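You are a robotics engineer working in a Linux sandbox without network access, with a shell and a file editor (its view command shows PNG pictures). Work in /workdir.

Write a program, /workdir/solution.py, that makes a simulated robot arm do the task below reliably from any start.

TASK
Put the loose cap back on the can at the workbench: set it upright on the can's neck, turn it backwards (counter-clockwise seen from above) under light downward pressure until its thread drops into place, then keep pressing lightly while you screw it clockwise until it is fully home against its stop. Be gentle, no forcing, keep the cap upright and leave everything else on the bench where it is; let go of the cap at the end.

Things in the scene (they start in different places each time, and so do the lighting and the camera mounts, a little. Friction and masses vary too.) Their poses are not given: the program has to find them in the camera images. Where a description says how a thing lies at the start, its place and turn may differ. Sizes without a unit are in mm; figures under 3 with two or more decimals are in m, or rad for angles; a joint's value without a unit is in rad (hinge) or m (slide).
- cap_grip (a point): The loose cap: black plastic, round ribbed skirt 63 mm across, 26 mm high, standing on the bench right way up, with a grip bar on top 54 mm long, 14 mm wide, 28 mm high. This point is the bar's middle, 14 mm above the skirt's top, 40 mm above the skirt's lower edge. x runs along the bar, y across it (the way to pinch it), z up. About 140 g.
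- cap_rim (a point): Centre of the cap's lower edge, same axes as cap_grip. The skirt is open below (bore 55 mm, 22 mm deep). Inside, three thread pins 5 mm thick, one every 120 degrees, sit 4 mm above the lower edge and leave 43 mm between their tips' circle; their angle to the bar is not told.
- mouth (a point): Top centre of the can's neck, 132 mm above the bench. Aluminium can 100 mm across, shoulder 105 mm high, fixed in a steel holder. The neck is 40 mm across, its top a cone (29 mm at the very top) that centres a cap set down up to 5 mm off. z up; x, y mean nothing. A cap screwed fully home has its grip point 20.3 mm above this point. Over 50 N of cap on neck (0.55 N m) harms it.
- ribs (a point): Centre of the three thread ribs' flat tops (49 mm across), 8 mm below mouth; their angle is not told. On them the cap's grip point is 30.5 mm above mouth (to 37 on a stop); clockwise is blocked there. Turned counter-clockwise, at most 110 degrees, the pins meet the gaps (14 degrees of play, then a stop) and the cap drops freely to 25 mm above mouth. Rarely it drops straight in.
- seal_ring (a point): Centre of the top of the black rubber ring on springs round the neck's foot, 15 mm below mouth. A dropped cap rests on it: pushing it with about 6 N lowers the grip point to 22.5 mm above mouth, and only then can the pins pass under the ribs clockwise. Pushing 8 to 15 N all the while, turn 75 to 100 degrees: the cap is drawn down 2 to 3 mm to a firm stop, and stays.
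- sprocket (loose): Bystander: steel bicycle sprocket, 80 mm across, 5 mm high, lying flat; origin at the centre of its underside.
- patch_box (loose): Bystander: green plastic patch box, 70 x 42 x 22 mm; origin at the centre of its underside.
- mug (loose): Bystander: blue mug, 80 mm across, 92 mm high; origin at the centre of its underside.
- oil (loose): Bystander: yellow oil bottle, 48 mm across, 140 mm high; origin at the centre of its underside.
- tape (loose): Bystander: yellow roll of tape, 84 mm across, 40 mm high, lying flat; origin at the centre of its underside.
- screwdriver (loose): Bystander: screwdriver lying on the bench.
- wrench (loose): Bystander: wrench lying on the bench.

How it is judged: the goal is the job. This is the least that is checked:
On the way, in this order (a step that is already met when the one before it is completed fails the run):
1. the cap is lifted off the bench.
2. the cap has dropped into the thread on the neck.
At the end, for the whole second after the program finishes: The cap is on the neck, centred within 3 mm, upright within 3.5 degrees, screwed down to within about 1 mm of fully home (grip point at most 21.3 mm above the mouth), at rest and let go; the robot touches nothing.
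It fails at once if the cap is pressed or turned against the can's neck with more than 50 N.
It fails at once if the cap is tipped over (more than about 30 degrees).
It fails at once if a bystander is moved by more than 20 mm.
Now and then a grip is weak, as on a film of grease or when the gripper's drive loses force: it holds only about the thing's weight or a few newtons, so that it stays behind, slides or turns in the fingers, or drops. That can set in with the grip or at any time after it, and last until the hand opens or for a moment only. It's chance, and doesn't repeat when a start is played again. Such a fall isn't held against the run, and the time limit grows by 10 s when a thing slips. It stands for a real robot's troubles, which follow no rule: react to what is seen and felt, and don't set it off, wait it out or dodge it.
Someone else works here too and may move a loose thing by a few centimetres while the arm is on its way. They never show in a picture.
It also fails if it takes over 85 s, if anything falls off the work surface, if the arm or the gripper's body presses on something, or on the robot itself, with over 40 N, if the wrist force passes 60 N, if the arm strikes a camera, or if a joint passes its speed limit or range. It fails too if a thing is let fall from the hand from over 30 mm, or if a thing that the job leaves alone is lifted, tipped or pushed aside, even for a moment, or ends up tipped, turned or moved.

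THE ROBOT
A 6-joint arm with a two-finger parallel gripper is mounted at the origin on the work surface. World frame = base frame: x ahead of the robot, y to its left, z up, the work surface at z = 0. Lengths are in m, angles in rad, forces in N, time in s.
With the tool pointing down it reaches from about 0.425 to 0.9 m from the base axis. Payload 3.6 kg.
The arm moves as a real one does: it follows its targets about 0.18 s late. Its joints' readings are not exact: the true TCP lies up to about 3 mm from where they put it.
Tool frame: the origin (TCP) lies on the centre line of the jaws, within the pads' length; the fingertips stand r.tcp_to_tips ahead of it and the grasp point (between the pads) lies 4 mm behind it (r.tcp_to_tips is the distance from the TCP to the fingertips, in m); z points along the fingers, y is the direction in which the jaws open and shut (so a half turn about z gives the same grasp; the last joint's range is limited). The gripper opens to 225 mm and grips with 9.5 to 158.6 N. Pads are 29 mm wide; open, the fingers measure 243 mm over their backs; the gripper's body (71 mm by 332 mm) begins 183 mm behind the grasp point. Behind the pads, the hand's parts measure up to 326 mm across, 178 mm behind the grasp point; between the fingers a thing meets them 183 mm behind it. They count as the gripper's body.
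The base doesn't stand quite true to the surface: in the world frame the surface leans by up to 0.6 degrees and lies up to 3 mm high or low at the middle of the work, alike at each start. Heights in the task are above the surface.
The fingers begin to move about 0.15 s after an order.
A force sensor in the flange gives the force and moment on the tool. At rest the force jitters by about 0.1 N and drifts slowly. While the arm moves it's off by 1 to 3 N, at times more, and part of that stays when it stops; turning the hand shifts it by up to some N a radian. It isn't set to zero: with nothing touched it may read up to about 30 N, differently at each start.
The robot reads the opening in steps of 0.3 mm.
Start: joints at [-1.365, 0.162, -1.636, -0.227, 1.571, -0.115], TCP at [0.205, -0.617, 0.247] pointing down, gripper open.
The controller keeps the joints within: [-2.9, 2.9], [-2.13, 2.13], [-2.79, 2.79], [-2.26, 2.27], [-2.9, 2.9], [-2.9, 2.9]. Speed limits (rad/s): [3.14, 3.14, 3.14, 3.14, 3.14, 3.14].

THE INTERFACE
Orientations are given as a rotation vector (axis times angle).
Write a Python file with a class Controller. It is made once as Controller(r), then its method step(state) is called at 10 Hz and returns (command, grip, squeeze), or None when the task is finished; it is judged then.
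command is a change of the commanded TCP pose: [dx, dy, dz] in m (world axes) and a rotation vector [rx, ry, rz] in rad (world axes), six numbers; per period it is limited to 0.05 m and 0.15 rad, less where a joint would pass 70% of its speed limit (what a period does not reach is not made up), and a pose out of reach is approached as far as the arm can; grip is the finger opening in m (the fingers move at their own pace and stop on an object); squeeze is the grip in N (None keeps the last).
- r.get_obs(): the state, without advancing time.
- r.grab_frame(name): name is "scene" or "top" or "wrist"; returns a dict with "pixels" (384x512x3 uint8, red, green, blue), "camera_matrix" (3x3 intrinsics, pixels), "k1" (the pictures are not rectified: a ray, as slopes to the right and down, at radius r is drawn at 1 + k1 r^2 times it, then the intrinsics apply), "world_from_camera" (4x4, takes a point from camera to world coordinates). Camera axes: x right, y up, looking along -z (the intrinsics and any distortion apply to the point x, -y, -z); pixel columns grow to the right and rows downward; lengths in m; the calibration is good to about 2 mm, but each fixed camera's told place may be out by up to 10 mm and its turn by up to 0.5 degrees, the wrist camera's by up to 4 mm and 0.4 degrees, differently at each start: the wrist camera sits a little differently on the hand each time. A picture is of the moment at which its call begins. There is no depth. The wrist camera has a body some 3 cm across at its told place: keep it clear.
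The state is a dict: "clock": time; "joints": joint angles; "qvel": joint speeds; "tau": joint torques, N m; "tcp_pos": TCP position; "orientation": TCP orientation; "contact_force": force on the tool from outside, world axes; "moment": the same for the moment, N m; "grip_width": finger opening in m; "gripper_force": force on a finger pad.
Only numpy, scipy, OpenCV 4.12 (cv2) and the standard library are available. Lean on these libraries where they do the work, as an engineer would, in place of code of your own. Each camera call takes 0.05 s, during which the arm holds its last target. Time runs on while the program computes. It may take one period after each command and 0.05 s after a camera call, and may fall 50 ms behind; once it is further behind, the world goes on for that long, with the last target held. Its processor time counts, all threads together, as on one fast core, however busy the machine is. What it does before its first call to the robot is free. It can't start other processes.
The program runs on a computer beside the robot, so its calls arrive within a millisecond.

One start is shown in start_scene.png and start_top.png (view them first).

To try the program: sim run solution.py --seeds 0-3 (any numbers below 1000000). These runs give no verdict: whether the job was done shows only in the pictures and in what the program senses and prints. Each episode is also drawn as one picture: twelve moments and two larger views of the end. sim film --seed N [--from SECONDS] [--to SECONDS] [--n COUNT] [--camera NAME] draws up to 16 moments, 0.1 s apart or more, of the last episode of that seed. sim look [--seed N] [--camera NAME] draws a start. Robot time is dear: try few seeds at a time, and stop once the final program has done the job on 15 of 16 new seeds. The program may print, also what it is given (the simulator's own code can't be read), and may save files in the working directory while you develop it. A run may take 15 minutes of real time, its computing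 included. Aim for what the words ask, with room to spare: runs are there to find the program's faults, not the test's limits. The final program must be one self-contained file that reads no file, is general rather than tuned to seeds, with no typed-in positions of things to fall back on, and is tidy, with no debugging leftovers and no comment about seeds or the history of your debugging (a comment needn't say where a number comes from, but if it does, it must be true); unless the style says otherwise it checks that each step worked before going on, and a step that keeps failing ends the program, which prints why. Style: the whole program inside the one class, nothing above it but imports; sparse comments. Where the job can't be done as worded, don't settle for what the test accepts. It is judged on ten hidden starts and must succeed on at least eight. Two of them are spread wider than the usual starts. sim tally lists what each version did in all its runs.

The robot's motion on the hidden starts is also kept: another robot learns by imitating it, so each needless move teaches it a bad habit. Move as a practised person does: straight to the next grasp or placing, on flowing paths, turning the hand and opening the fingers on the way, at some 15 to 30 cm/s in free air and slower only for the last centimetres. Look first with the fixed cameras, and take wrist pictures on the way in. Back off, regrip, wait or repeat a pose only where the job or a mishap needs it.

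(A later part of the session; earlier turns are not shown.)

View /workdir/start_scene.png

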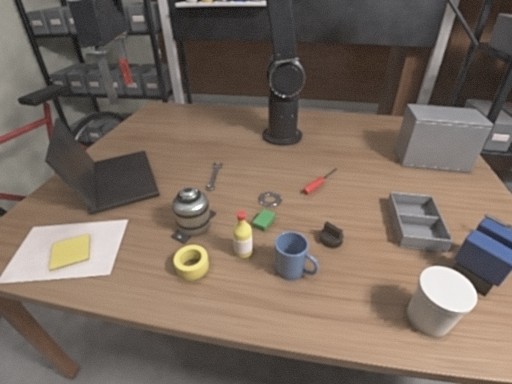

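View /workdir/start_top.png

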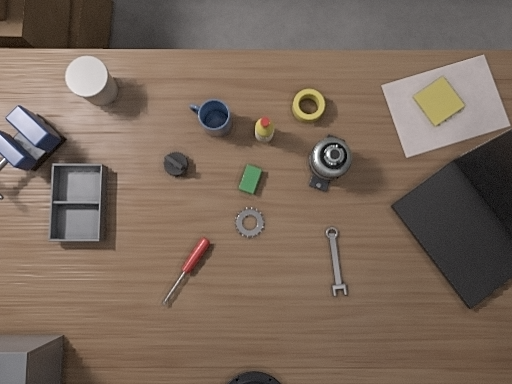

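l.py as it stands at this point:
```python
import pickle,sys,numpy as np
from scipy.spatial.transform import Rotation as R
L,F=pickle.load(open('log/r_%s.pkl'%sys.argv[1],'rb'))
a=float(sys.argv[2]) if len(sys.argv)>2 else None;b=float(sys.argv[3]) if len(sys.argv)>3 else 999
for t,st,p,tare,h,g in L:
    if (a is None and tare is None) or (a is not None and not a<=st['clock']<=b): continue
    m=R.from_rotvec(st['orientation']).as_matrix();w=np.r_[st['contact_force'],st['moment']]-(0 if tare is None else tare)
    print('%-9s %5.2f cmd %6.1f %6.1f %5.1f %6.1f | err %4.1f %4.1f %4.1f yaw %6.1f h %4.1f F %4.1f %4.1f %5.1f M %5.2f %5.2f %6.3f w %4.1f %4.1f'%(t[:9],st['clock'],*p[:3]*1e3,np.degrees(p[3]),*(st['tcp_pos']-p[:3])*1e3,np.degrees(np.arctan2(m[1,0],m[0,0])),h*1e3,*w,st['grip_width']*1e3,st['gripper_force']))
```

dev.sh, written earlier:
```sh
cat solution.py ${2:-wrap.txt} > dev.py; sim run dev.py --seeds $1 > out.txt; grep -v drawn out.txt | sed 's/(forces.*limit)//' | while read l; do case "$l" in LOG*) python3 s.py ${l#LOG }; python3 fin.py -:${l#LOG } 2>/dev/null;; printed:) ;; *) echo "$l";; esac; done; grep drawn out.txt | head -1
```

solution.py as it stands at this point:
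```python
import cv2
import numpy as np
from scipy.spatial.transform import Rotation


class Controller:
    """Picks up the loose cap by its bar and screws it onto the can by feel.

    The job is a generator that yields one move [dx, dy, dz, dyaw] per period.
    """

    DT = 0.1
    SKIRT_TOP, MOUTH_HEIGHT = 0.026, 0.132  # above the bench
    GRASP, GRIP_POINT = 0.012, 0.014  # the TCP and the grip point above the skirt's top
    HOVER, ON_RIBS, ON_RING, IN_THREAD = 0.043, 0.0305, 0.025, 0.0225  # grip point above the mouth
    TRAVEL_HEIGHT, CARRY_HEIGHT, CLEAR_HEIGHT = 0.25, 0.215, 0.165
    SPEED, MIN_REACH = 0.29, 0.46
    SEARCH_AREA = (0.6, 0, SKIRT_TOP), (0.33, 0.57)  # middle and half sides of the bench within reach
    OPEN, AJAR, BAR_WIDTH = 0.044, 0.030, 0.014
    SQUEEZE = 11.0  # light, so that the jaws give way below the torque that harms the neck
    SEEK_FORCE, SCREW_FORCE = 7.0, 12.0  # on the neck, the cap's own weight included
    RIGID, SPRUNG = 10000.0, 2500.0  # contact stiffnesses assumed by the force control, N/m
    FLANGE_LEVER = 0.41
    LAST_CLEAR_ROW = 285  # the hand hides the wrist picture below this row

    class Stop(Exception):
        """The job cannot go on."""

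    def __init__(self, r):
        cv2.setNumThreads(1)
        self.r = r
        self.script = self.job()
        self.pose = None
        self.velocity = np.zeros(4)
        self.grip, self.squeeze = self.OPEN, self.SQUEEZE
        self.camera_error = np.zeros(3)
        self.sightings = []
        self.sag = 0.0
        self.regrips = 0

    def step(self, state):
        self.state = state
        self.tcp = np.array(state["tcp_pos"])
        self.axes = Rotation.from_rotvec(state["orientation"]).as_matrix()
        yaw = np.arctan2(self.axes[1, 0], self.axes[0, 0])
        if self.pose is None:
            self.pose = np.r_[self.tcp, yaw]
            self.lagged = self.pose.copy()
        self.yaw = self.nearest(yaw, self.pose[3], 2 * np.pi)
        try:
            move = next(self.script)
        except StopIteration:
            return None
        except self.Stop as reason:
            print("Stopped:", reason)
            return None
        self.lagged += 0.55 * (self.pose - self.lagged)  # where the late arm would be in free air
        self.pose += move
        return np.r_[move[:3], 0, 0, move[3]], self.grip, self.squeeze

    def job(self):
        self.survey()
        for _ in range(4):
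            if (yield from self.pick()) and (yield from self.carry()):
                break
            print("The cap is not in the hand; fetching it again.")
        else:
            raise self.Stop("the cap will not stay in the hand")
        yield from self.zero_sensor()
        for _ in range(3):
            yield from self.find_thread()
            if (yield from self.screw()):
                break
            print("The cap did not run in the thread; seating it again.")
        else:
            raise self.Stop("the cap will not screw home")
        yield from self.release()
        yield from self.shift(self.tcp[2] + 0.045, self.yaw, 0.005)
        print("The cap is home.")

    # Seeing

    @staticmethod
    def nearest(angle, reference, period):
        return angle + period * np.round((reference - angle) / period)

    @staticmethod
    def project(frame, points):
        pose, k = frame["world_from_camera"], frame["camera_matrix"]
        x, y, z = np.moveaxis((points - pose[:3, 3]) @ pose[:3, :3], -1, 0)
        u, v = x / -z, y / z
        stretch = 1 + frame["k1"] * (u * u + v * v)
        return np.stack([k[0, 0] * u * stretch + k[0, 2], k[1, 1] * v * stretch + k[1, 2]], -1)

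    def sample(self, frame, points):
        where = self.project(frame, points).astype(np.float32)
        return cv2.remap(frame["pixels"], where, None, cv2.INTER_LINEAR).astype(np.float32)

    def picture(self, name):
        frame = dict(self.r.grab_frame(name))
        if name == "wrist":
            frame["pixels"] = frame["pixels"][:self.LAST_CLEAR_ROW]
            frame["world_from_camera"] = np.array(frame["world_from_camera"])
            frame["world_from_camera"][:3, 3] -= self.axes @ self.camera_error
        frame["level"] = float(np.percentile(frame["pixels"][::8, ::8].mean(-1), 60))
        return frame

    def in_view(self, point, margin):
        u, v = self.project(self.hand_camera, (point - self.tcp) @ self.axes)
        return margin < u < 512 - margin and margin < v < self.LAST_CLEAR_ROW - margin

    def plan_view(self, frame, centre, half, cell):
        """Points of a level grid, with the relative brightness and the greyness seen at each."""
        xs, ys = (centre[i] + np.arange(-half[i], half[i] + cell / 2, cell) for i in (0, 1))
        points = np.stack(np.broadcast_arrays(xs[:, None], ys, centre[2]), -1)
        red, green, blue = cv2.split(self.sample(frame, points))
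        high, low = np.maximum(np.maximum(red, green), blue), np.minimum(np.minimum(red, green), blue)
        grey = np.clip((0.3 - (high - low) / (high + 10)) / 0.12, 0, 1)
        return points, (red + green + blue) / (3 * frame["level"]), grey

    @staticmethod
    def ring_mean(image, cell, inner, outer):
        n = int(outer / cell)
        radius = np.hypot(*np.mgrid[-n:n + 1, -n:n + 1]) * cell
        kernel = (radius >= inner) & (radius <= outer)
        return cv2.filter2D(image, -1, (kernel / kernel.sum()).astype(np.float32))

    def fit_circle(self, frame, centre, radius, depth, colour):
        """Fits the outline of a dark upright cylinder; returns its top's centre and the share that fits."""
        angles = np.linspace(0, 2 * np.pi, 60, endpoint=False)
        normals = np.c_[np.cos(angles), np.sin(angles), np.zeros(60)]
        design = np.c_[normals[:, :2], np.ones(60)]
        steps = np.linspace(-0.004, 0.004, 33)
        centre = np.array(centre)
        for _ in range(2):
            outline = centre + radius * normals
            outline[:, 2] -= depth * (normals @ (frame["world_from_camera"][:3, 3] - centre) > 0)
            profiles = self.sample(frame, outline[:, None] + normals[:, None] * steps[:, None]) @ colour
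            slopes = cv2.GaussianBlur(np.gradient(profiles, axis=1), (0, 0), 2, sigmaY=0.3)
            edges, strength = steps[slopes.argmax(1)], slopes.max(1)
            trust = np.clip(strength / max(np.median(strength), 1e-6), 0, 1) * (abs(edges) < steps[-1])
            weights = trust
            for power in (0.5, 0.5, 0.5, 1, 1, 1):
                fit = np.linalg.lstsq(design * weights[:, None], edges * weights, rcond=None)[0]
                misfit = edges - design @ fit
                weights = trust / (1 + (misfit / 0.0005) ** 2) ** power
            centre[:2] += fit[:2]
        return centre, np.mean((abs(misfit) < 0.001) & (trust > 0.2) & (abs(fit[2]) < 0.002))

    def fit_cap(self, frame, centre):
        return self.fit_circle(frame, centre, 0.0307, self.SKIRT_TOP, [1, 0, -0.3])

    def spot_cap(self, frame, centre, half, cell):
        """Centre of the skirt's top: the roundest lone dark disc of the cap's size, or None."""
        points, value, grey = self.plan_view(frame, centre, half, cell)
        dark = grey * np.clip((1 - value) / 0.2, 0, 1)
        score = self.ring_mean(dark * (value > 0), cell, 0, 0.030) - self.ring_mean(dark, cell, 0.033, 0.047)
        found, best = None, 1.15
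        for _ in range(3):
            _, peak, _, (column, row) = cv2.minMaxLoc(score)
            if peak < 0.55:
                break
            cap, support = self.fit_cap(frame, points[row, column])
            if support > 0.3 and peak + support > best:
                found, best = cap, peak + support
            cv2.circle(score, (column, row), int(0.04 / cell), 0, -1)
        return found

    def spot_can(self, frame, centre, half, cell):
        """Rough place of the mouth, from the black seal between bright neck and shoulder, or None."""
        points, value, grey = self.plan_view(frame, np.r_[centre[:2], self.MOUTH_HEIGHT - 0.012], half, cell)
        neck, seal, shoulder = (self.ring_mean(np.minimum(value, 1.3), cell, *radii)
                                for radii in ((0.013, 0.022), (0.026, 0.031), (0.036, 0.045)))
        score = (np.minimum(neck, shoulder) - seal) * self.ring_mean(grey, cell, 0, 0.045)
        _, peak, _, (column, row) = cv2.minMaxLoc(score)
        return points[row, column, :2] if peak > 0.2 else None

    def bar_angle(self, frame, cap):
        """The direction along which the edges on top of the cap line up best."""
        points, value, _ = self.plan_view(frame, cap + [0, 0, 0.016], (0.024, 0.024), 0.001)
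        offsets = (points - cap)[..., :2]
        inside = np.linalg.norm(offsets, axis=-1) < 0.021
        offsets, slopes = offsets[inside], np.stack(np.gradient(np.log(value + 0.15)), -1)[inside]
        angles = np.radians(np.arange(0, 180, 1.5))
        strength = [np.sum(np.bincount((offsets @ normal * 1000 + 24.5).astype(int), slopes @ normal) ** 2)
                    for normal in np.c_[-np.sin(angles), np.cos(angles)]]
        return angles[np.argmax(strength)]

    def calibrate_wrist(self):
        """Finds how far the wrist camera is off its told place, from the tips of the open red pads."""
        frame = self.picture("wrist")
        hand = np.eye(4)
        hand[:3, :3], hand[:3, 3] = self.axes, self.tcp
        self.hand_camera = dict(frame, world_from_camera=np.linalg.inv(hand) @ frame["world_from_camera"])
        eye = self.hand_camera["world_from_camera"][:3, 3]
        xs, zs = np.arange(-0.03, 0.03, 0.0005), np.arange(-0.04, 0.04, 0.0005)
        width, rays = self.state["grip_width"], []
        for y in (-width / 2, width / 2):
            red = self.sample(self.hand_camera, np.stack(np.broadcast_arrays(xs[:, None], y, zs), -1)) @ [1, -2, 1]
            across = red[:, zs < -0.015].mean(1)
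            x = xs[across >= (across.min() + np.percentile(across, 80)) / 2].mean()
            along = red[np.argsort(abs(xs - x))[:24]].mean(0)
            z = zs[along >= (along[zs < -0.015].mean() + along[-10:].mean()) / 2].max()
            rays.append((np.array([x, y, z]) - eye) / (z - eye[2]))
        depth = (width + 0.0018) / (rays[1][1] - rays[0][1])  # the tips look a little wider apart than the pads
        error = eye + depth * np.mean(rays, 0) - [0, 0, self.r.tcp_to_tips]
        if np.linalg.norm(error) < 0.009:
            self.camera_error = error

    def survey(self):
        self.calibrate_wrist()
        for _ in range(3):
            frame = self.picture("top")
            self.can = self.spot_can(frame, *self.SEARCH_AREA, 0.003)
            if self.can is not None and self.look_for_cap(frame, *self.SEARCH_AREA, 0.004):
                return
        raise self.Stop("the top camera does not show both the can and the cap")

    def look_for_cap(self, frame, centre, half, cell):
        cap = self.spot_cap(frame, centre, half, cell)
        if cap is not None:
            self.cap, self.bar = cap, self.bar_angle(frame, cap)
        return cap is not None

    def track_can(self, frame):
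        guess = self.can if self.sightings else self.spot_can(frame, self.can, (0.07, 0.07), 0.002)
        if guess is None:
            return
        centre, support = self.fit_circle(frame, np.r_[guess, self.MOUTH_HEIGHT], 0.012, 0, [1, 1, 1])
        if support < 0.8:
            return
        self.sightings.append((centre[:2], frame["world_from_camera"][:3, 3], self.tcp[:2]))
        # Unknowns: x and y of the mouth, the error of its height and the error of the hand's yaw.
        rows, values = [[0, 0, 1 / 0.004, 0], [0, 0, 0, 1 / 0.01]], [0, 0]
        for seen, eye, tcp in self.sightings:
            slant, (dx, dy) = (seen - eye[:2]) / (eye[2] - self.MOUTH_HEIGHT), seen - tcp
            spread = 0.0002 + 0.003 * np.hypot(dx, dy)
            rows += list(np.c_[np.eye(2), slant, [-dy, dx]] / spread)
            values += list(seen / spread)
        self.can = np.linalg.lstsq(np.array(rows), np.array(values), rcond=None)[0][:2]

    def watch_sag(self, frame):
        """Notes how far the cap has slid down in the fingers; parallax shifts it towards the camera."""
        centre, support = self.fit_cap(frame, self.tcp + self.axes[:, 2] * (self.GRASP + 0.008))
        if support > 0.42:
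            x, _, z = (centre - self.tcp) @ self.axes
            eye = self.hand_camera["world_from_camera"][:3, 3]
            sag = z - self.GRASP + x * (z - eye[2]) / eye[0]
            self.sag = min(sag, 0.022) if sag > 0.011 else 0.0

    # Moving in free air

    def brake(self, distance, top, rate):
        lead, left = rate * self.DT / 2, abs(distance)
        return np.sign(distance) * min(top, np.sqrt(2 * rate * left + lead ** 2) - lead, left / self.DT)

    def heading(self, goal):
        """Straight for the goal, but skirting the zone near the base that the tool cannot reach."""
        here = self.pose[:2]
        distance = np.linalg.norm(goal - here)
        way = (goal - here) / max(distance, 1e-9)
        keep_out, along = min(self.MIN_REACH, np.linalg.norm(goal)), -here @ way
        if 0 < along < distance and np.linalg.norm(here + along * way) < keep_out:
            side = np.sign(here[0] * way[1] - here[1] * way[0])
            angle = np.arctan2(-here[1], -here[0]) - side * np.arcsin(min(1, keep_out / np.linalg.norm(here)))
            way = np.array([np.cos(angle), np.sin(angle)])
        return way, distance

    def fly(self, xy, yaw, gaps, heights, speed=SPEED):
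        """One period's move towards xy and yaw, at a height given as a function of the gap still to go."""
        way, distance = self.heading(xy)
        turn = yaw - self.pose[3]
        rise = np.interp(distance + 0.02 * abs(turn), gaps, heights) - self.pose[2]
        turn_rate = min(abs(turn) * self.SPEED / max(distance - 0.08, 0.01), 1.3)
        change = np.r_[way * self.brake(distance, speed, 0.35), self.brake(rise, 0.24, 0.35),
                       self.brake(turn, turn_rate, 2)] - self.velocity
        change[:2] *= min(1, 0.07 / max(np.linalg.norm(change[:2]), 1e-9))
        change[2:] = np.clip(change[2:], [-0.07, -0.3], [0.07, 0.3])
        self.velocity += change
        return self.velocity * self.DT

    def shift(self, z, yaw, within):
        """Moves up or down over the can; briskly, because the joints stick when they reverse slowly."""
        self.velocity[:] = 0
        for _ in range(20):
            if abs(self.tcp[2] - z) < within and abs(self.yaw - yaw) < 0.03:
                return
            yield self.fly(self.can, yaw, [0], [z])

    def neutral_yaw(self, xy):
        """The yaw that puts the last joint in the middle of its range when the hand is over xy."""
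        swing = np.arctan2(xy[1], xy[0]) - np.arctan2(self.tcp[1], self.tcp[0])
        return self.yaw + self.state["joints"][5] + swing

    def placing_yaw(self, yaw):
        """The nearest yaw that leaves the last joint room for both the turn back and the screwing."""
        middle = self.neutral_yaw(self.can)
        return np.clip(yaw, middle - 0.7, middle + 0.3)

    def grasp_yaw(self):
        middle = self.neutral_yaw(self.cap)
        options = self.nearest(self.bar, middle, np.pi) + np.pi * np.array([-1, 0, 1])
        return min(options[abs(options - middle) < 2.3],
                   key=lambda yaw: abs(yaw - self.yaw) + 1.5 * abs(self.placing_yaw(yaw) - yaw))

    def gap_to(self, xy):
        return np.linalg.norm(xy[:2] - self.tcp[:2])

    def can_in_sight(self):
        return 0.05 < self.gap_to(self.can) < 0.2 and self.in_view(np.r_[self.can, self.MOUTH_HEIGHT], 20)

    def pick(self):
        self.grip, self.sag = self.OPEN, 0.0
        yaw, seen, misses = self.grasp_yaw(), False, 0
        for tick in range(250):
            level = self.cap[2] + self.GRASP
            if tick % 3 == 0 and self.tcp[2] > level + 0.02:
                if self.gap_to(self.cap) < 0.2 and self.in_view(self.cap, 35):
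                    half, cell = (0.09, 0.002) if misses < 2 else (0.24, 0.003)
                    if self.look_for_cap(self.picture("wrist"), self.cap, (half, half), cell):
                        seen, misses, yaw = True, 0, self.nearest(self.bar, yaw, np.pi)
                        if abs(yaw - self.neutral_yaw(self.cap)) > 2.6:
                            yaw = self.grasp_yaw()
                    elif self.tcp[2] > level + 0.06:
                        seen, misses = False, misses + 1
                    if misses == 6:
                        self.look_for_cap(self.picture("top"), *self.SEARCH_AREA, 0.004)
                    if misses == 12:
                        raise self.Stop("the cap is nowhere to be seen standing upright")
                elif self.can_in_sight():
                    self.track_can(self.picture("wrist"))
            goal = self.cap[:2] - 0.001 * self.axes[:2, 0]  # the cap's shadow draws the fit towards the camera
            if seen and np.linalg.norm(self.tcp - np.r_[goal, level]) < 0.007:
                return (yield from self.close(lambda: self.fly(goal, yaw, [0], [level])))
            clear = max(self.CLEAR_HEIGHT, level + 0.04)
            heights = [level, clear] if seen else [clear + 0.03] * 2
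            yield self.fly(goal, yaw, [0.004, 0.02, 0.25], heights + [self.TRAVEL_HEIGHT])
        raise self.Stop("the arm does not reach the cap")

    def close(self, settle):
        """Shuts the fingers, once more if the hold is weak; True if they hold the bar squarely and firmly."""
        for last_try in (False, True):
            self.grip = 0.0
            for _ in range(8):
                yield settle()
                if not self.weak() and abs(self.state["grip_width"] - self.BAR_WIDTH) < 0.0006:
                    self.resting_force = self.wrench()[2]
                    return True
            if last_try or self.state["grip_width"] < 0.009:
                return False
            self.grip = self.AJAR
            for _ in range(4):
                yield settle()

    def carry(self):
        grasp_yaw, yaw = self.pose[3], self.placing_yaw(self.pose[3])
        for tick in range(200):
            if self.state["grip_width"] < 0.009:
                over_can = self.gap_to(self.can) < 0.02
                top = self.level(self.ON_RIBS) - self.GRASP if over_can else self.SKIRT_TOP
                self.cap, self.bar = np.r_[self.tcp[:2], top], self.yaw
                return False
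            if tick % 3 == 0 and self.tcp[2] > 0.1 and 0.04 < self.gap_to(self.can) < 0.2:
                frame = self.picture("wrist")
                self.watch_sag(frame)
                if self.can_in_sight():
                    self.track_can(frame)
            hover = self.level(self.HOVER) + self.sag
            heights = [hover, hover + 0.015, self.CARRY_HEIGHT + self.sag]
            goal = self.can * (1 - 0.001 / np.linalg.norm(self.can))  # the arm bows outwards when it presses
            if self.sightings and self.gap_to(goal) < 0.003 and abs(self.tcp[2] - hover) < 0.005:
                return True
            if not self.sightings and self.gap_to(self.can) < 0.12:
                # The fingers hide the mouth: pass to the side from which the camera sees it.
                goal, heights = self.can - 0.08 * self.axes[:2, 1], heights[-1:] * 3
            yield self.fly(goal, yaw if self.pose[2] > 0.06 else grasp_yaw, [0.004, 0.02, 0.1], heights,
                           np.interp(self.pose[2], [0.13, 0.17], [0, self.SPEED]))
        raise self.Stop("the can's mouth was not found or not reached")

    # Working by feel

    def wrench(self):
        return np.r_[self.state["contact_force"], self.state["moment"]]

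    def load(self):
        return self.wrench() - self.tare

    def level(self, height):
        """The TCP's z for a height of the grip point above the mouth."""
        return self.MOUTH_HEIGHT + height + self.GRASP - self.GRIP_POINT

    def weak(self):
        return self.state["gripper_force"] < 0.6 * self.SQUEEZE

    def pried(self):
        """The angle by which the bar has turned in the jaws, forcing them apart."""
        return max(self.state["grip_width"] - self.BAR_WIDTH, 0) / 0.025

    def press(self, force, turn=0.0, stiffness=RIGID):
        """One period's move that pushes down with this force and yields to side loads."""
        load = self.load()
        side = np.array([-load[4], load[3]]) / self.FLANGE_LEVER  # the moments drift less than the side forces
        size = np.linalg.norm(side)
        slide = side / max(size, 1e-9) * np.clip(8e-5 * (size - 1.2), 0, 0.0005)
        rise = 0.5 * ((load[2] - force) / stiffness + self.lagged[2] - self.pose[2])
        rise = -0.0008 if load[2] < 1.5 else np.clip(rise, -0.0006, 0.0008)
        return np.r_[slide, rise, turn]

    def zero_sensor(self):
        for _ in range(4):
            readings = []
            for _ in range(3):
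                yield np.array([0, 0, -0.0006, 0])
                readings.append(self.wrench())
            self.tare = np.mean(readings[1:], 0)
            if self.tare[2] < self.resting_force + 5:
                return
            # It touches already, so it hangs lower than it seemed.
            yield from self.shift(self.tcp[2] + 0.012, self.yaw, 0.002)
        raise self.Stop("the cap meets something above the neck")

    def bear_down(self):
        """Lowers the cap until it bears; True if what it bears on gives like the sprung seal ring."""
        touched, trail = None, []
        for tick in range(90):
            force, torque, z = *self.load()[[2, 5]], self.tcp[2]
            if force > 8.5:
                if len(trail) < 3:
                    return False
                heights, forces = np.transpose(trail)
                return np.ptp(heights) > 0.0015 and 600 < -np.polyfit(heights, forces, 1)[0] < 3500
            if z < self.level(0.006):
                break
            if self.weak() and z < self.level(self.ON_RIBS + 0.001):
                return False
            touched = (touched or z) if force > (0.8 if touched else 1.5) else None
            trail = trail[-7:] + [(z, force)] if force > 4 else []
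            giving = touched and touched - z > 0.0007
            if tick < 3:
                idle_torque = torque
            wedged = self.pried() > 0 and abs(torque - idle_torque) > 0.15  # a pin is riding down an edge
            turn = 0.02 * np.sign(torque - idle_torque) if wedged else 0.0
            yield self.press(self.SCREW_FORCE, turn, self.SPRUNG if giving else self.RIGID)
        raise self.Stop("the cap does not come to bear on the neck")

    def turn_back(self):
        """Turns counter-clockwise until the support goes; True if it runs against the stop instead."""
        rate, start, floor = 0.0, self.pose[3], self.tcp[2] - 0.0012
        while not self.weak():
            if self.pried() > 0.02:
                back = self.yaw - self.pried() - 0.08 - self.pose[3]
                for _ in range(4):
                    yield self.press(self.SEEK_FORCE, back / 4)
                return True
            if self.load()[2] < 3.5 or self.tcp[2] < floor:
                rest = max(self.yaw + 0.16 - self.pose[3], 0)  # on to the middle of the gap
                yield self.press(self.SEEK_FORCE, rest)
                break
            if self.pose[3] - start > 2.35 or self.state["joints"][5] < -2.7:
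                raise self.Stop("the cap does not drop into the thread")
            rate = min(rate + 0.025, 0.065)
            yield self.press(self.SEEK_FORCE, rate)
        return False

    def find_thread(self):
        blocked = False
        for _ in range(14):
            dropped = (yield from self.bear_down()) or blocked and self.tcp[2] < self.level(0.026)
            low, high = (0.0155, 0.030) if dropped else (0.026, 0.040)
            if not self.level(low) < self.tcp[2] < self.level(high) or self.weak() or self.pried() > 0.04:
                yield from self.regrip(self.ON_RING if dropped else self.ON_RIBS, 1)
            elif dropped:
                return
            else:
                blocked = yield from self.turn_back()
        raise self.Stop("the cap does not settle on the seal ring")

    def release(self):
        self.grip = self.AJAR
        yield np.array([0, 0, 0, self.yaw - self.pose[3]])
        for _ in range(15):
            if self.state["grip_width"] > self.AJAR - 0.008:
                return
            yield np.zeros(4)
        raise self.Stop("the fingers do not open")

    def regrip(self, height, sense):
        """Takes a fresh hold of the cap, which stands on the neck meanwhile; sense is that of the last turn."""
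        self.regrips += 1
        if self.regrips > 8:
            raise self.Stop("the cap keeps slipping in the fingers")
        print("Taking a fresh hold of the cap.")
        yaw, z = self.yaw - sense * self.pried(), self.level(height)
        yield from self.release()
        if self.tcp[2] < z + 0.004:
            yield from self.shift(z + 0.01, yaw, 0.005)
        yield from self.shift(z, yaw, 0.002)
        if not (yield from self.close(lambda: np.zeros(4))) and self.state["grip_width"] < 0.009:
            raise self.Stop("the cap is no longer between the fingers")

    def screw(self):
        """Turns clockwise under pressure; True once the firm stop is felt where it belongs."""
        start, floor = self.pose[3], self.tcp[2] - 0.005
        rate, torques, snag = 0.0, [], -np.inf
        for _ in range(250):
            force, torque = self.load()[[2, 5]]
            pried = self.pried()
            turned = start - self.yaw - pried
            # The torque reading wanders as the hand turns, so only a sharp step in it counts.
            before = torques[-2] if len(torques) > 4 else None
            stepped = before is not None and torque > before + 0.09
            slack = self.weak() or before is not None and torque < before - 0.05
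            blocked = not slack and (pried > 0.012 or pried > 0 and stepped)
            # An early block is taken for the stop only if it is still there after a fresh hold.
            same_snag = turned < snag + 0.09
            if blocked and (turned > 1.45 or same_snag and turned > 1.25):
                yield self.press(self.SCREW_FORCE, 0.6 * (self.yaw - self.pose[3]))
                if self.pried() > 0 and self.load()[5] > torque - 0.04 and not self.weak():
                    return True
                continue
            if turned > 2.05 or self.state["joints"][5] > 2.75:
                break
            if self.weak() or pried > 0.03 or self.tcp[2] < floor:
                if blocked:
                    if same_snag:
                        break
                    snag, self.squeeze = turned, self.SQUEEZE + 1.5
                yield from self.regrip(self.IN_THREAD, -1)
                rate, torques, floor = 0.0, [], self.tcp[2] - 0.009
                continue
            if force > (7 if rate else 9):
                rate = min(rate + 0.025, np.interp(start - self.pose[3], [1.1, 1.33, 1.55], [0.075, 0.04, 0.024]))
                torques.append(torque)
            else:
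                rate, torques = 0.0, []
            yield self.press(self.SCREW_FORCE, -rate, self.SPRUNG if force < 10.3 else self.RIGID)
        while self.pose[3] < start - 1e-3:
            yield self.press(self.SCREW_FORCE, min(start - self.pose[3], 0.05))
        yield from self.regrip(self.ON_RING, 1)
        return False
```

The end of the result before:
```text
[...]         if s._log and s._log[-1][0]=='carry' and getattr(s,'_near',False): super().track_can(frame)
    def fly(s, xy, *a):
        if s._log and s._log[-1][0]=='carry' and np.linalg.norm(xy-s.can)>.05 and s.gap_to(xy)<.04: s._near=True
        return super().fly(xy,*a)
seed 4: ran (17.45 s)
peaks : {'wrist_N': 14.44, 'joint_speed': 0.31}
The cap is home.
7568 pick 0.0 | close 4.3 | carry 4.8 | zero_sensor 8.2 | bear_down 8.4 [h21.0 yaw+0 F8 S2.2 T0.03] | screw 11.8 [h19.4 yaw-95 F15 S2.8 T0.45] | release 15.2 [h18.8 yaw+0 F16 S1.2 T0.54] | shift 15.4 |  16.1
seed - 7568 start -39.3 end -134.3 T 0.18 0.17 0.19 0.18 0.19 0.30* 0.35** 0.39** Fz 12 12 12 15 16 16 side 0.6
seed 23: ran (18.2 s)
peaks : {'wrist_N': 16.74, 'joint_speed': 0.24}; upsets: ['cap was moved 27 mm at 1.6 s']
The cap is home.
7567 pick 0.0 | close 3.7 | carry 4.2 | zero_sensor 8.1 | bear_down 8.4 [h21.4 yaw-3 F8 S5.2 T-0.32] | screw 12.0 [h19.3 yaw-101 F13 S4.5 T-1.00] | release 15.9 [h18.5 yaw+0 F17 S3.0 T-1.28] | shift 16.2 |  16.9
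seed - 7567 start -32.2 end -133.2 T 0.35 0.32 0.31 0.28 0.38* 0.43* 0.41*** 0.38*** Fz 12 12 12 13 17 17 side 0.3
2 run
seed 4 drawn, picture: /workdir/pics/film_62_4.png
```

```bash
cd /workdir && python3 - <<'E'
s=open('solution.py').read()
a='''and not self.weak():
                    return True
                continue
'''
assert s.count(a)==1
s=s.replace(a,'''and not self.weak():
                    print(f"Firm stop after {np.degrees(turned):.0f} degrees.")
                    return True
                continue
''')
open('solution.py','w').write(s)
E
sim run solution.py --seeds 100-103
```

```text
seed 100: ran (20.96 s, 0.06 s of it while the program computed)
  peaks (forces smoothed over 0.04 s; joint_speed as a share of its limit): {'wrist_N': 14.1, 'joint_speed': 0.24}
  printed:
    Firm stop after 91 degrees.
    The cap is home.
seed 101: ran (20.6 s, 0.05 s of it while the program computed)
  peaks (forces smoothed over 0.04 s; joint_speed as a share of its limit): {'wrist_N': 12.52, 'joint_speed': 0.25}
  printed:
    Firm stop after 92 degrees.
    The cap is home.
seed 102: ran (16.81 s, 0.06 s of it while the program computed)
  peaks (forces smoothed over 0.04 s; joint_speed as a share of its limit): {'wrist_N': 20.15, 'joint_speed': 0.3}; upsets: ['cap was moved 26 mm at 2.1 s']
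  printed:
    Firm stop after 83 degrees.
    The cap is home.
seed 103: ran (17.0 s)
  peaks (forces smoothed over 0.04 s; joint_speed as a share of its limit): {'wrist_N': 13.69, 'joint_speed': 0.32}; upsets: ['cap was moved 18 mm at 2.5 s']
  printed:
    Firm stop after 101 degrees.
    The cap is home.
seed 100 drawn, picture: /workdir/pics/film_66_100.png
seed 101 drawn, picture: /workdir/pics/film_66_101.png
seed 102 drawn, picture: /workdir/pics/film_66_102.png
seed 103 drawn, picture: /workdir/pics/film_66_103.png
4 run
```

View /workdir/pics/film_66_102.png

```bash
cd /workdir && sim run solution.py --seeds 104-107 | grep -v drawn | sed 's/(forces.*limit)//'
```

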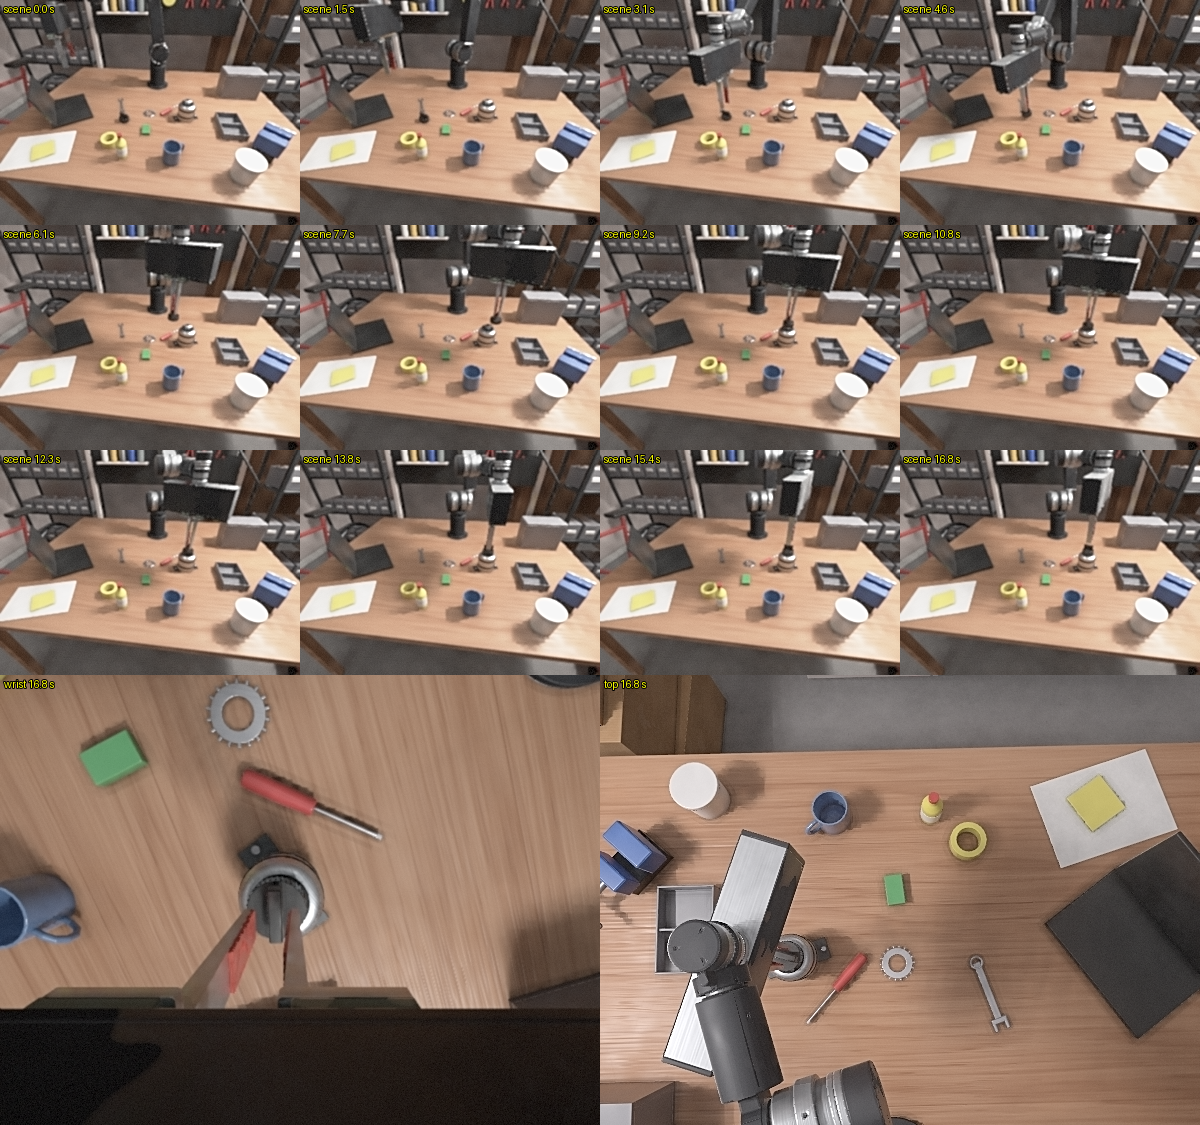

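```text
seed 104: ran (17.3 s)
  peaks : {'wrist_N': 15.44, 'joint_speed': 0.24}
  printed:
    Firm stop after 101 degrees.
    The cap is home.
seed 105: ran (15.95 s)
  peaks : {'wrist_N': 13.44, 'joint_speed': 0.24}; upsets: ['cap was moved 29 mm at 2.3 s']
  printed:
    Firm stop after 88 degrees.
    The cap is home.
seed 106: ran (17.75 s)
  peaks : {'wrist_N': 15.15, 'joint_speed': 0.29}
  printed:
    Firm stop after 99 degrees.
    The cap is home.
seed 107: ran (17.65 s)
  peaks : {'wrist_N': 12.51, 'joint_speed': 0.24}
  printed:
    Firm stop after 94 degrees.
    The cap is home.
4 run
```

```bash
cd /workdir && bash dev.sh 102 | tee o102.txt; id=$(awk '/pick 0.0/{print $1}' o102.txt); python3 l.py $id 4.5 17 | cut -c1-130; echo $id
```

```text
seed 102: ran (17.15 s)
peaks : {'wrist_N': 18.67, 'joint_speed': 0.3}; upsets: ['cap was moved 26 mm at 2.0 s']
Firm stop after 87 degrees.
The cap is home.
18809 pick 0.0 | close 3.6 | carry 4.2 | zero_sensor 8.2 | bear_down 8.4 [h20.8 yaw+0 F8 S2.4 T-0.03] | screw 11.8 [h18.9 yaw-89 F19 S4.4 T0.48] | release 14.8 [h18.3 yaw+0 F18 S4.3 T0.49] | shift 15.2 |  15.8
seed - 18809 start -22.8 end -112.3 T 0.19 0.20 0.27* 0.29* 0.33* 0.36** 0.37*** 0.37*** Fz 18 19 19 19 18 17 side 3.1
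1 run
seed 102 drawn, picture: /workdir/pics/film_71_102.png
carry      4.55 cmd  494.1 -155.2 128.0 -101.3 | err -4.1  1.9 -65.5 yaw -106.4 h -67.5 F 13.0 -9.3  -4.0 M -0.04 -0.09  0.072 w 1
carry      4.65 cmd  494.1 -155.2 151.0  -96.2 | err -3.4  1.6 -67.9 yaw -105.3 h -46.9 F 12.9 -9.6  -5.2 M -0.04 -0.09  0.059 w 1
carry      4.75 cmd  493.4 -148.2 170.5  -89.3 | err -2.0 -5.7 -64.7 yaw -102.9 h -24.2 F 15.0 -11.4  -4.6 M -0.04 -0.09  0.051 w 
carry      4.85 cmd  492.0 -134.3 186.5  -82.6 | err -0.1 -19.3 -57.8 yaw  -98.9 h -1.3 F 15.2 -10.6  -2.2 M -0.22 -0.12  0.054 w 
carry      4.95 cmd  489.8 -113.4 199.0  -76.3 | err  1.9 -36.3 -49.1 yaw  -93.4 h 19.8 F 14.9 -12.6  -3.7 M -0.30 -0.11  0.070 w 
carry      5.05 cmd  486.9  -85.5 207.9  -70.2 | err  4.0 -54.5 -39.9 yaw  -87.1 h 38.1 F 13.7 -11.3  -2.6 M -0.33 -0.10  0.050 w 
carry      5.15 cmd  483.8  -56.7 213.4  -64.1 | err  5.5 -67.0 -30.4 yaw  -80.8 h 53.0 F 14.1 -12.0  -0.6 M -0.36 -0.11  0.059 w 
carry      5.25 cmd  480.8  -27.9 215.0  -58.0 | err  6.4 -73.1 -20.5 yaw  -74.5 h 64.5 F 15.4 -13.1  -3.0 M -0.21 -0.10  0.009 w 
carry      5.35 cmd  477.8    1.0 215.0  -51.9 | err  6.7 -75.5 -12.6 yaw  -68.4 h 72.4 F 14.4 -10.8  -1.8 M -0.11 -0.08  0.014 w 
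carry      5.45 cmd  474.8   29.8 215.0  -45.8 | err  7.6 -76.6 -7.3 yaw  -62.2 h 77.7 F 13.5 -9.2  -0.5 M -0.07 -0.01  0.012 w 13
carry      5.55 cmd  471.8   58.7 215.0  -39.7 | err 10.0 -77.4 -2.7 yaw  -56.1 h 82.3 F 13.0 -8.5  -2.3 M -0.06 -0.05  0.002 w 13
carry      5.65 cmd  468.8   87.5 215.0  -34.0 | err 11.4 -77.6 -0.4 yaw  -50.0 h 84.6 F 12.9 -11.8  -0.6 M -0.05 -0.06 -0.008 w 1
carry      5.75 cmd  465.8  116.0 215.0  -29.5 | err 11.3 -77.3 -0.2 yaw  -44.0 h 84.8 F 13.9 -9.2  -2.0 M -0.06 -0.01 -0.005 w 13
carry      5.85 cmd  463.2  141.1 215.0  -26.1 | err 10.6 -73.4 -0.2 yaw  -38.2 h 84.8 F 13.1 -9.9  -2.5 M -0.05 -0.09 -0.029 w 13
carry      5.95 cmd  460.9  162.6 209.5  -23.8 | err  7.9 -66.5  5.1 yaw  -33.1 h 84.6 F 15.9 -10.5   0.1 M  0.09 -0.22 -0.019 w 1
carry      6.10 cmd  464.5  188.0 211.0  -23.2 | err -3.8 -58.1  0.2 yaw  -27.8 h 81.2 F 14.7 -12.5  -2.0 M -0.05 -0.10 -0.038 w 1
carry      6.20 cmd  470.7  212.9 214.8  -22.8 | err -12.8 -64.0 -6.6 yaw  -25.4 h 78.2 F 12.7 -12.8  -2.7 M -0.20  0.07 -0.049 w 
carry      6.30 cmd  475.4  234.5 215.0  -22.8 | err -16.6 -63.8 -7.6 yaw  -23.6 h 77.4 F 10.6 -11.7  -4.2 M -0.12  0.05 -0.033 w 
carry      6.45 cmd  479.0  252.9 215.0  -22.8 | err -14.9 -51.5 -5.1 yaw  -22.5 h 79.9 F 13.5 -12.2  -3.1 M -0.08 -0.04 -0.069 w 
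carry      6.55 cmd  481.7  267.9 215.0  -22.8 | err -14.0 -48.4 -4.3 yaw  -22.3 h 80.7 F 13.4 -11.4  -3.0 M -0.07 -0.07 -0.044 w 
carry      6.65 cmd  483.8  279.5 215.0  -22.8 | err -12.3 -41.7 -3.9 yaw  -22.3 h 81.1 F 13.9 -10.4  -2.9 M  0.01 -0.05 -0.043 w 
carry      6.75 cmd  485.4  287.5 215.0  -22.8 | err -9.6 -32.9 -2.9 yaw  -22.4 h 82.1 F 12.9 -10.2  -1.8 M  0.06 -0.07 -0.061 w 1
carry      6.85 cmd  486.5  292.1 215.0  -22.8 | err -6.5 -23.2 -1.4 yaw  -22.5 h 83.6 F 13.7 -9.9  -1.8 M  0.07 -0.09 -0.040 w 13
carry      6.95 cmd  484.8  290.2 211.5  -22.8 | err -2.0 -10.5  2.9 yaw  -22.6 h 84.4 F 13.4 -10.3  -3.7 M  0.10 -0.06 -0.051 w 1
carry      7.10 cmd  480.6  281.9 210.7  -22.8 | err  4.8  6.8  4.2 yaw  -22.7 h 84.8 F 14.8 -10.0  -1.9 M  0.12 -0.09 -0.041 w 13
carry      7.20 cmd  473.8  267.0 207.5  -22.8 | err 12.8 23.1  7.7 yaw  -22.7 h 85.2 F 13.9 -11.3  -2.9 M -0.05 -0.04 -0.047 w 13
carry      7.30 cmd  466.2  249.5 202.8  -22.8 | err 18.3 38.0 10.2 yaw  -22.9 h 83.0 F 14.7 -8.4  -3.7 M  0.31 -0.16 -0.029 w 13.
carry      7.45 cmd  460.0  235.2 197.2  -22.8 | err 16.3 37.5 11.3 yaw  -22.8 h 78.5 F 14.7 -8.3  -2.7 M  0.14 -0.08 -0.070 w 13.
carry      7.55 cmd  455.2  224.2 191.8  -22.8 | err 15.6 35.6 13.8 yaw  -22.8 h 75.5 F 13.1 -10.0  -2.9 M -0.04 -0.03 -0.036 w 13
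carry      7.65 cmd  451.8  216.3 185.5  -22.8 | err 13.2 29.5 15.7 yaw  -22.8 h 71.2 F 14.5 -10.3  -3.3 M -0.15  0.01 -0.051 w 13
carry      7.75 cmd  449.8  211.7 178.5  -22.8 | err  9.8 21.7 17.5 yaw  -22.8 h 66.0 F 13.8 -10.3  -4.7 M -0.20  0.05 -0.031 w 13
carry      7.85 cmd  449.3  210.7 173.8  -22.8 | err  6.0 13.0 16.3 yaw  -22.8 h 60.2 F 14.5 -10.6  -3.1 M -0.16  0.02 -0.062 w 13
carry      7.95 cmd  449.3  210.7 173.0  -22.8 | err  2.8  6.0 10.6 yaw  -22.8 h 53.6 F 13.6 -10.9  -2.8 M -0.21  0.02 -0.053 w 13
carry      8.05 cmd  449.3  210.7 173.0  -22.8 | err  1.0  2.2  5.1 yaw  -22.8 h 48.1 F 13.7 -11.5  -5.0 M -0.16  0.02 -0.038 w 13
zero_sens  8.15 cmd  449.3  210.7 172.4  -22.8 | err  0.3  0.6  2.8 yaw  -22.8 h 45.2 F 13.7 -11.7  -3.2 M -0.12 -0.00 -0.067 w 13
zero_sens  8.25 cmd  449.3  210.7 171.8  -22.8 | err  0.2  0.1  2.4 yaw  -22.8 h 44.2 F 13.9 -10.7  -2.9 M -0.08 -0.03 -0.037 w 13
zero_sens  8.35 cmd  449.3  210.7 171.2  -22.8 | err  0.2 -0.1  2.6 yaw  -22.8 h 43.8 F 13.6 -10.8  -2.5 M -0.06 -0.03 -0.060 w 13
bear_down  8.45 cmd  449.3  210.7 170.4  -22.8 | err  0.2 -0.2  3.0 yaw  -22.8 h 43.4 F  0.2  0.0  -0.1 M  0.00 -0.00  0.012 w 13.
bear_down  8.55 cmd  449.3  210.7 169.6  -22.8 | err  0.3 -0.1  3.5 yaw  -22.8 h 43.1 F  0.1 -0.2  -0.2 M -0.03  0.03 -0.024 w 13.
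bear_down  8.65 cmd  449.3  210.7 168.8  -22.8 | err  0.4 -0.1  4.1 yaw  -22.8 h 42.9 F  0.1 -0.3   0.0 M  0.00  0.03 -0.007 w 13.
bear_down  8.75 cmd  449.3  210.7 168.0  -22.8 | err  0.4 -0.1  4.5 yaw  -22.8 h 42.5 F  0.2  0.1   0.1 M -0.01  0.02  0.008 w 13.
bear_down  8.85 cmd  449.3  210.7 167.2  -22.8 | err  0.5 -0.1  4.6 yaw  -22.8 h 41.8 F -0.1  0.3   0.2 M -0.03  0.03 -0.004 w 13.
bear_down  8.95 cmd  449.3  210.7 166.4  -22.8 | err  0.3 -0.2  3.9 yaw  -22.8 h 40.3 F -0.3 -0.2   0.6 M -0.02  0.01 -0.004 w 13.
bear_down  9.05 cmd  449.3  210.7 165.6  -22.8 | err  0.2 -0.2  3.4 yaw  -22.8 h 39.0 F  0.1  0.1   0.1 M -0.01  0.00 -0.010 w 13.
bear_down  9.15 cmd  449.3  210.7 164.8  -22.8 | err  0.1 -0.2  3.0 yaw  -22.8 h 37.8 F  0.2 -0.4   0.2 M  0.00  0.02  0.020 w 13.
bear_down  9.25 cmd  449.3  210.7 164.0  -22.8 | err  0.1 -0.2  2.8 yaw  -22.8 h 36.8 F -0.1 -0.4  -0.1 M -0.01  0.01  0.001 w 13.
bear_down  9.35 cmd  449.3  210.7 163.2  -22.8 | err  0.1 -0.3  2.7 yaw  -22.8 h 35.9 F  0.3 -0.1   0.5 M  0.02  0.02 -0.017 w 13.
bear_down  9.45 cmd  449.3  210.7 162.4  -22.8 | err  0.0 -0.3  2.7 yaw  -22.8 h 35.1 F  0.3 -0.0  -0.6 M  0.00  0.02 -0.011 w 13.
bear_down  9.55 cmd  449.3  210.7 161.6  -22.8 | err  0.1 -0.3  2.7 yaw  -22.8 h 34.3 F -0.0 -0.1   0.0 M -0.01  0.02 -0.007 w 13.
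bear_down  9.65 cmd  449.3  210.7 160.8  -22.8 | err  0.1 -0.3  2.7 yaw  -22.8 h 33.5 F  0.0 -0.1   0.4 M -0.01 -0.00 -0.006 w 13.
bear_down  9.75 cmd  449.3  210.7 160.0  -22.8 | err  0.0 -0.3  2.7 yaw  -22.8 h 32.7 F  0.1  0.2   0.2 M -0.00 -0.00 -0.001 w 13.
bear_down  9.85 cmd  449.3  210.7 159.2  -22.8 | err  0.0 -0.3  2.7 yaw  -22.8 h 31.9 F -0.1  0.0   0.5 M -0.01 -0.01 -0.004 w 13.
bear_down  9.95 cmd  449.3  210.7 158.4  -22.8 | err  0.0 -0.3  2.7 yaw  -22.8 h 31.1 F -0.3  0.1  -0.2 M -0.02 -0.00 -0.010 w 13.
bear_down 10.05 cmd  449.3  210.7 157.6  -22.8 | err  0.0 -0.3  2.6 yaw  -22.8 h 30.2 F -0.3  0.4  -0.1 M -0.01  0.03  0.006 w 13.
bear_down 10.15 cmd  449.3  210.7 156.8  -22.8 | err  0.0 -0.3  2.6 yaw  -22.8 h 29.4 F -0.1  0.2  -0.2 M  0.00  0.02 -0.002 w 13.
bear_down 10.25 cmd  449.3  210.7 156.0  -22.8 | err  0.0 -0.3  2.6 yaw  -22.8 h 28.6 F -0.1 -0.0   0.1 M -0.01 -0.01 -0.003 w 13.
bear_down 10.35 cmd  449.3  210.7 155.2  -22.8 | err  0.0 -0.3  2.7 yaw  -22.8 h 27.9 F -0.2 -0.2  -0.1 M -0.00  0.00 -0.002 w 13.
bear_down 10.45 cmd  449.3  210.7 154.4  -22.8 | err  0.0 -0.3  2.6 yaw  -22.8 h 27.0 F -0.1  0.2   0.0 M -0.01 -0.01 -0.018 w 13.
bear_down 10.55 cmd  449.3  210.7 153.6  -22.8 | err  0.0 -0.3  2.6 yaw  -22.8 h 26.2 F  0.1 -0.2   0.2 M -0.02 -0.01 -0.002 w 13.
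bear_down 10.65 cmd  449.3  210.7 153.8  -22.8 | err  0.0 -0.3  1.6 yaw  -22.8 h 25.4 F -1.0 -0.2   2.1 M  0.01  0.23 -0.002 w 13.
bear_down 10.75 cmd  449.3  210.7 153.6  -22.8 | err  0.3 -0.2  1.4 yaw  -22.8 h 25.0 F -1.4  0.1   3.3 M -0.10  0.56 -0.017 w 13.
bear_down 10.85 cmd  449.3  210.7 153.0  -22.8 | err  0.2 -0.2  1.7 yaw  -22.8 h 24.7 F -1.6 -0.2   3.8 M -0.10  0.54 -0.026 w 13.
bear_down 10.95 cmd  449.3  210.7 152.4  -22.8 | err  0.2 -0.2  2.0 yaw  -22.8 h 24.4 F -1.5 -0.1   4.0 M -0.10  0.53 -0.030 w 13.
bear_down 11.05 cmd  449.3  210.7 151.8  -22.8 | err  0.3 -0.2  2.2 yaw  -22.8 h 24.1 F -1.5  0.2   4.7 M -0.08  0.50 -0.008 w 13.
bear_down 11.15 cmd  449.3  210.7 151.2  -22.8 | err  0.2 -0.2  2.3 yaw  -22.8 h 23.5 F -1.4  0.2   5.4 M -0.06  0.53 -0.029 w 13.
bear_down 11.25 cmd  449.3  210.7 150.6  -22.8 | err  0.3 -0.2  2.3 yaw  -22.8 h 22.9 F -1.7 -0.1   5.8 M -0.07  0.56 -0.024 w 13.
bear_down 11.35 cmd  449.2  210.7 150.1  -22.8 | err  0.3 -0.2  2.3 yaw  -22.8 h 22.4 F -1.5  0.0   6.7 M -0.08  0.61 -0.031 w 13.
bear_down 11.45 cmd  449.2  210.7 149.6  -22.8 | err  0.3 -0.2  2.1 yaw  -22.8 h 21.8 F -2.3 -0.0   7.2 M -0.11  0.78 -0.014 w 13.
bear_down 11.55 cmd  449.1  210.7 149.2  -22.8 | err  0.4 -0.2  2.1 yaw  -22.8 h 21.3 F -2.3 -0.2   7.5 M -0.12  0.86 -0.021 w 13.
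bear_down 11.65 cmd  449.0  210.7 148.8  -22.8 | err  0.5 -0.2  2.0 yaw  -22.8 h 20.8 F -3.0  0.2   8.1 M -0.03  0.97 -0.009 w 13.
screw     11.75 cmd  448.9  210.7 148.6  -22.8 | err  0.6 -0.2  1.9 yaw  -22.8 h 20.4 F -3.0  0.2   8.7 M -0.03  1.00 -0.024 w 13.
screw     11.85 cmd  448.8  210.7 148.2  -22.8 | err  0.7 -0.2  1.8 yaw  -22.8 h 20.1 F -3.0  0.4   8.9 M -0.01  1.00 -0.019 w 13.
screw     11.95 cmd  448.7  210.7 148.0  -24.2 | err  0.8 -0.2  1.9 yaw  -22.8 h 19.8 F -2.8  0.4   9.1 M  0.00  0.95 -0.017 w 13.
screw     12.05 cmd  448.7  210.7 147.8  -27.0 | err  0.9 -0.2  1.8 yaw  -22.8 h 19.6 F -2.9  0.3   9.7 M  0.01  0.90 -0.019 w 13.
screw     12.15 cmd  448.7  210.7 147.5  -31.3 | err  0.9 -0.2  1.8 yaw  -23.2 h 19.4 F -1.3  0.3   9.8 M  0.10  0.46  0.096 w 13.
screw     12.25 cmd  448.7  210.7 147.3  -35.6 | err  1.1 -0.1  2.1 yaw  -25.2 h 19.4 F -0.6 -0.4   9.6 M -0.17  0.11  0.134 w 13.
screw     12.35 cmd  448.7  210.7 147.1  -39.9 | err  1.2 -0.1  2.2 yaw  -28.4 h 19.2 F -0.3 -1.0   9.9 M -0.14 -0.02  0.131 w 13.
screw     12.45 cmd  448.7  210.7 147.2  -44.2 | err  1.2 -0.1  1.8 yaw  -32.3 h 19.1 F -0.5 -0.2  11.2 M -0.13  0.15  0.175 w 13.
screw     12.55 cmd  448.7  210.7 147.3  -48.5 | err  1.4 -0.1  1.8 yaw  -36.5 h 19.1 F -0.6 -1.1  12.4 M -0.18  0.11  0.171 w 13.
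screw     12.65 cmd  448.7  210.7 147.3  -52.8 | err  1.4 -0.0  1.8 yaw  -40.8 h 19.1 F -1.0  0.4  12.4 M -0.16  0.01  0.175 w 13.
screw     12.75 cmd  448.7  210.7 147.2  -57.1 | err  1.4 -0.0  1.8 yaw  -45.0 h 19.1 F -0.2 -1.5  11.4 M -0.16  0.04  0.187 w 13.
screw     12.85 cmd  448.7  210.7 147.2  -61.4 | err  1.4 -0.0  1.8 yaw  -49.3 h 19.1 F -0.6 -0.5  11.9 M -0.16  0.02  0.197 w 13.
screw     12.95 cmd  448.7  210.7 147.2  -65.7 | err  1.4 -0.0  1.8 yaw  -53.6 h 19.0 F -0.2 -0.0  11.9 M -0.14  0.04  0.211 w 13.
screw     13.05 cmd  448.7  210.7 147.2  -70.0 | err  1.4 -0.0  1.9 yaw  -57.9 h 19.1 F -0.8  0.3  11.3 M -0.15  0.01  0.207 w 13.
screw     13.15 cmd  448.7  210.7 147.2  -74.3 | err  1.4 -0.0  1.9 yaw  -62.2 h 19.1 F -0.2 -0.0  11.7 M -0.14  0.01  0.193 w 13.
screw     13.25 cmd  448.7  210.7 147.3  -78.6 | err  1.4 -0.0  1.8 yaw  -66.5 h 19.1 F -1.0  0.0  12.6 M -0.14  0.03  0.209 w 13.
screw     13.35 cmd  448.7  210.7 147.2  -82.9 | err  1.4 -0.0  1.8 yaw  -70.8 h 19.0 F -0.3 -0.5  12.2 M -0.13  0.03  0.228 w 13.
screw     13.45 cmd  448.7  210.7 147.2  -87.2 | err  1.4 -0.0  1.9 yaw  -75.1 h 19.1 F  0.4 -0.6  11.5 M -0.11  0.04  0.226 w 13.
screw     13.55 cmd  448.7  210.7 147.2  -91.3 | err  1.4 -0.0  1.9 yaw  -79.4 h 19.1 F -1.1 -0.1  11.4 M -0.15  0.06  0.233 w 13.
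screw     13.65 cmd  448.7  210.7 147.2  -94.7 | err  1.4 -0.0  1.8 yaw  -83.7 h 19.1 F -0.3  0.6  12.4 M -0.13  0.06  0.251 w 13.
screw     13.75 cmd  448.7  210.7 147.2  -97.7 | err  1.4 -0.0  1.9 yaw  -87.8 h 19.0 F -0.6  0.1  11.3 M -0.12  0.04  0.249 w 13.
screw     13.85 cmd  448.7  210.7 147.2 -100.2 | err  1.4 -0.0  1.8 yaw  -91.6 h 19.1 F -1.2 -0.3  12.1 M -0.23  0.16  0.272 w 13.
screw     13.95 cmd  448.6  210.6 147.2 -102.4 | err  1.5 -0.0  1.9 yaw  -94.9 h 19.1 F -1.0 -0.4  12.4 M -0.40  0.45  0.278 w 13.
screw     14.05 cmd  448.5  210.6 147.3 -104.4 | err  1.6  0.0  1.8 yaw  -97.7 h 19.1 F -2.8 -1.2  12.7 M -0.69  0.99  0.299 w 13.
screw     14.15 cmd  448.4  210.5 147.3 -106.3 | err  1.6  0.1  1.8 yaw -100.1 h 19.0 F -2.4 -0.9  12.9 M -0.59  0.94  0.273 w 13.
screw     14.25 cmd  448.3  210.4 147.3 -108.1 | err  1.8  0.2  1.7 yaw -102.4 h 19.1 F -3.4 -0.5  13.3 M -0.56  1.23  0.309 w 13.
screw     14.35 cmd  448.0  210.3 147.4 -109.7 | err  2.0  0.3  1.7 yaw -104.4 h 19.0 F -4.8 -1.2  13.2 M -0.64  1.68  0.327 w 13.
screw     14.45 cmd  447.9  210.3 147.6 -111.2 | err  2.1  0.3  1.4 yaw -106.2 h 19.0 F -3.2 -0.5  17.8 M -0.27  1.21  0.389 w 14.
screw     14.55 cmd  447.7  210.3 147.8 -112.6 | err  2.2  0.3  1.1 yaw -107.9 h 18.9 F -3.4 -0.4  18.6 M -0.39  1.22  0.416 w 14.
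screw     14.65 cmd  447.6  210.2 148.0 -114.0 | err  2.4  0.4  0.9 yaw -109.5 h 18.9 F -3.7 -0.2  19.0 M -0.28  1.41  0.454 w 14.
screw     14.75 cmd  447.3  210.3 148.2 -112.2 | err  2.5  0.4  0.7 yaw -111.0 h 18.9 F -5.1  1.3  18.6 M  0.26  1.60  0.483 w 14.
release   14.85 cmd  447.3  210.3 148.2 -112.2 | err  2.5  0.4  0.7 yaw -112.2 h 18.8 F -4.5  1.7  18.1 M  0.53  1.67  0.494 w 14.
release   14.95 cmd  447.3  210.3 148.2 -112.2 | err  2.5  0.4  0.7 yaw -112.3 h 18.8 F -4.6  1.5  17.5 M  0.48  1.67  0.491 w 14.
release   15.05 cmd  447.3  210.3 148.2 -112.2 | err  1.9  0.2  0.1 yaw -112.3 h 18.3 F  0.6  1.4   0.9 M  0.14 -0.03  0.134 w 17.
shift     15.15 cmd  450.2  211.1 155.2 -112.3 | err -1.5 -0.8 -7.4 yaw -112.3 h 17.8 F  0.0  0.9   0.7 M  0.03 -0.02  0.132 w 27.
shift     15.25 cmd  450.2  211.1 169.2 -112.3 | err -2.3 -1.1 -22.0 yaw -112.3 h 17.2 F  0.6  0.3   1.9 M  0.02 -0.13  0.119 w 29
shift     15.35 cmd  450.2  211.1 180.4 -112.3 | err -5.7 -2.1 -33.4 yaw -112.3 h 16.9 F -1.5 -0.4  -2.9 M -0.01  0.11  0.121 w 29
shift     15.45 cmd  450.2  211.1 188.1 -112.3 | err -3.8 -1.5 -30.9 yaw -112.3 h 27.3 F -0.1  0.3   1.3 M  0.06 -0.12  0.130 w 29
shift     15.55 cmd  450.2  211.1 192.3 -112.3 | err -2.7 -1.2 -23.8 yaw -112.3 h 38.6 F -0.4  0.1   1.9 M  0.01 -0.06  0.121 w 29
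shift     15.65 cmd  450.2  211.1 192.8 -112.3 | err -2.3 -1.1 -14.8 yaw -112.3 h 48.0 F  0.2  1.2   0.8 M  0.02 -0.04  0.122 w 29
shift     15.75 cmd  450.2  211.1 192.8 -112.3 | err -1.5 -0.9 -7.3 yaw -112.3 h 55.5 F  0.9  1.0   1.2 M  0.03 -0.05  0.119 w 29.
          15.85 cmd  450.2  211.1 192.8 -112.3 | err -0.8 -0.7 -2.9 yaw -112.3 h 59.8 F  0.4  0.1   0.9 M  0.04 -0.02  0.109 w 29.
18809
```

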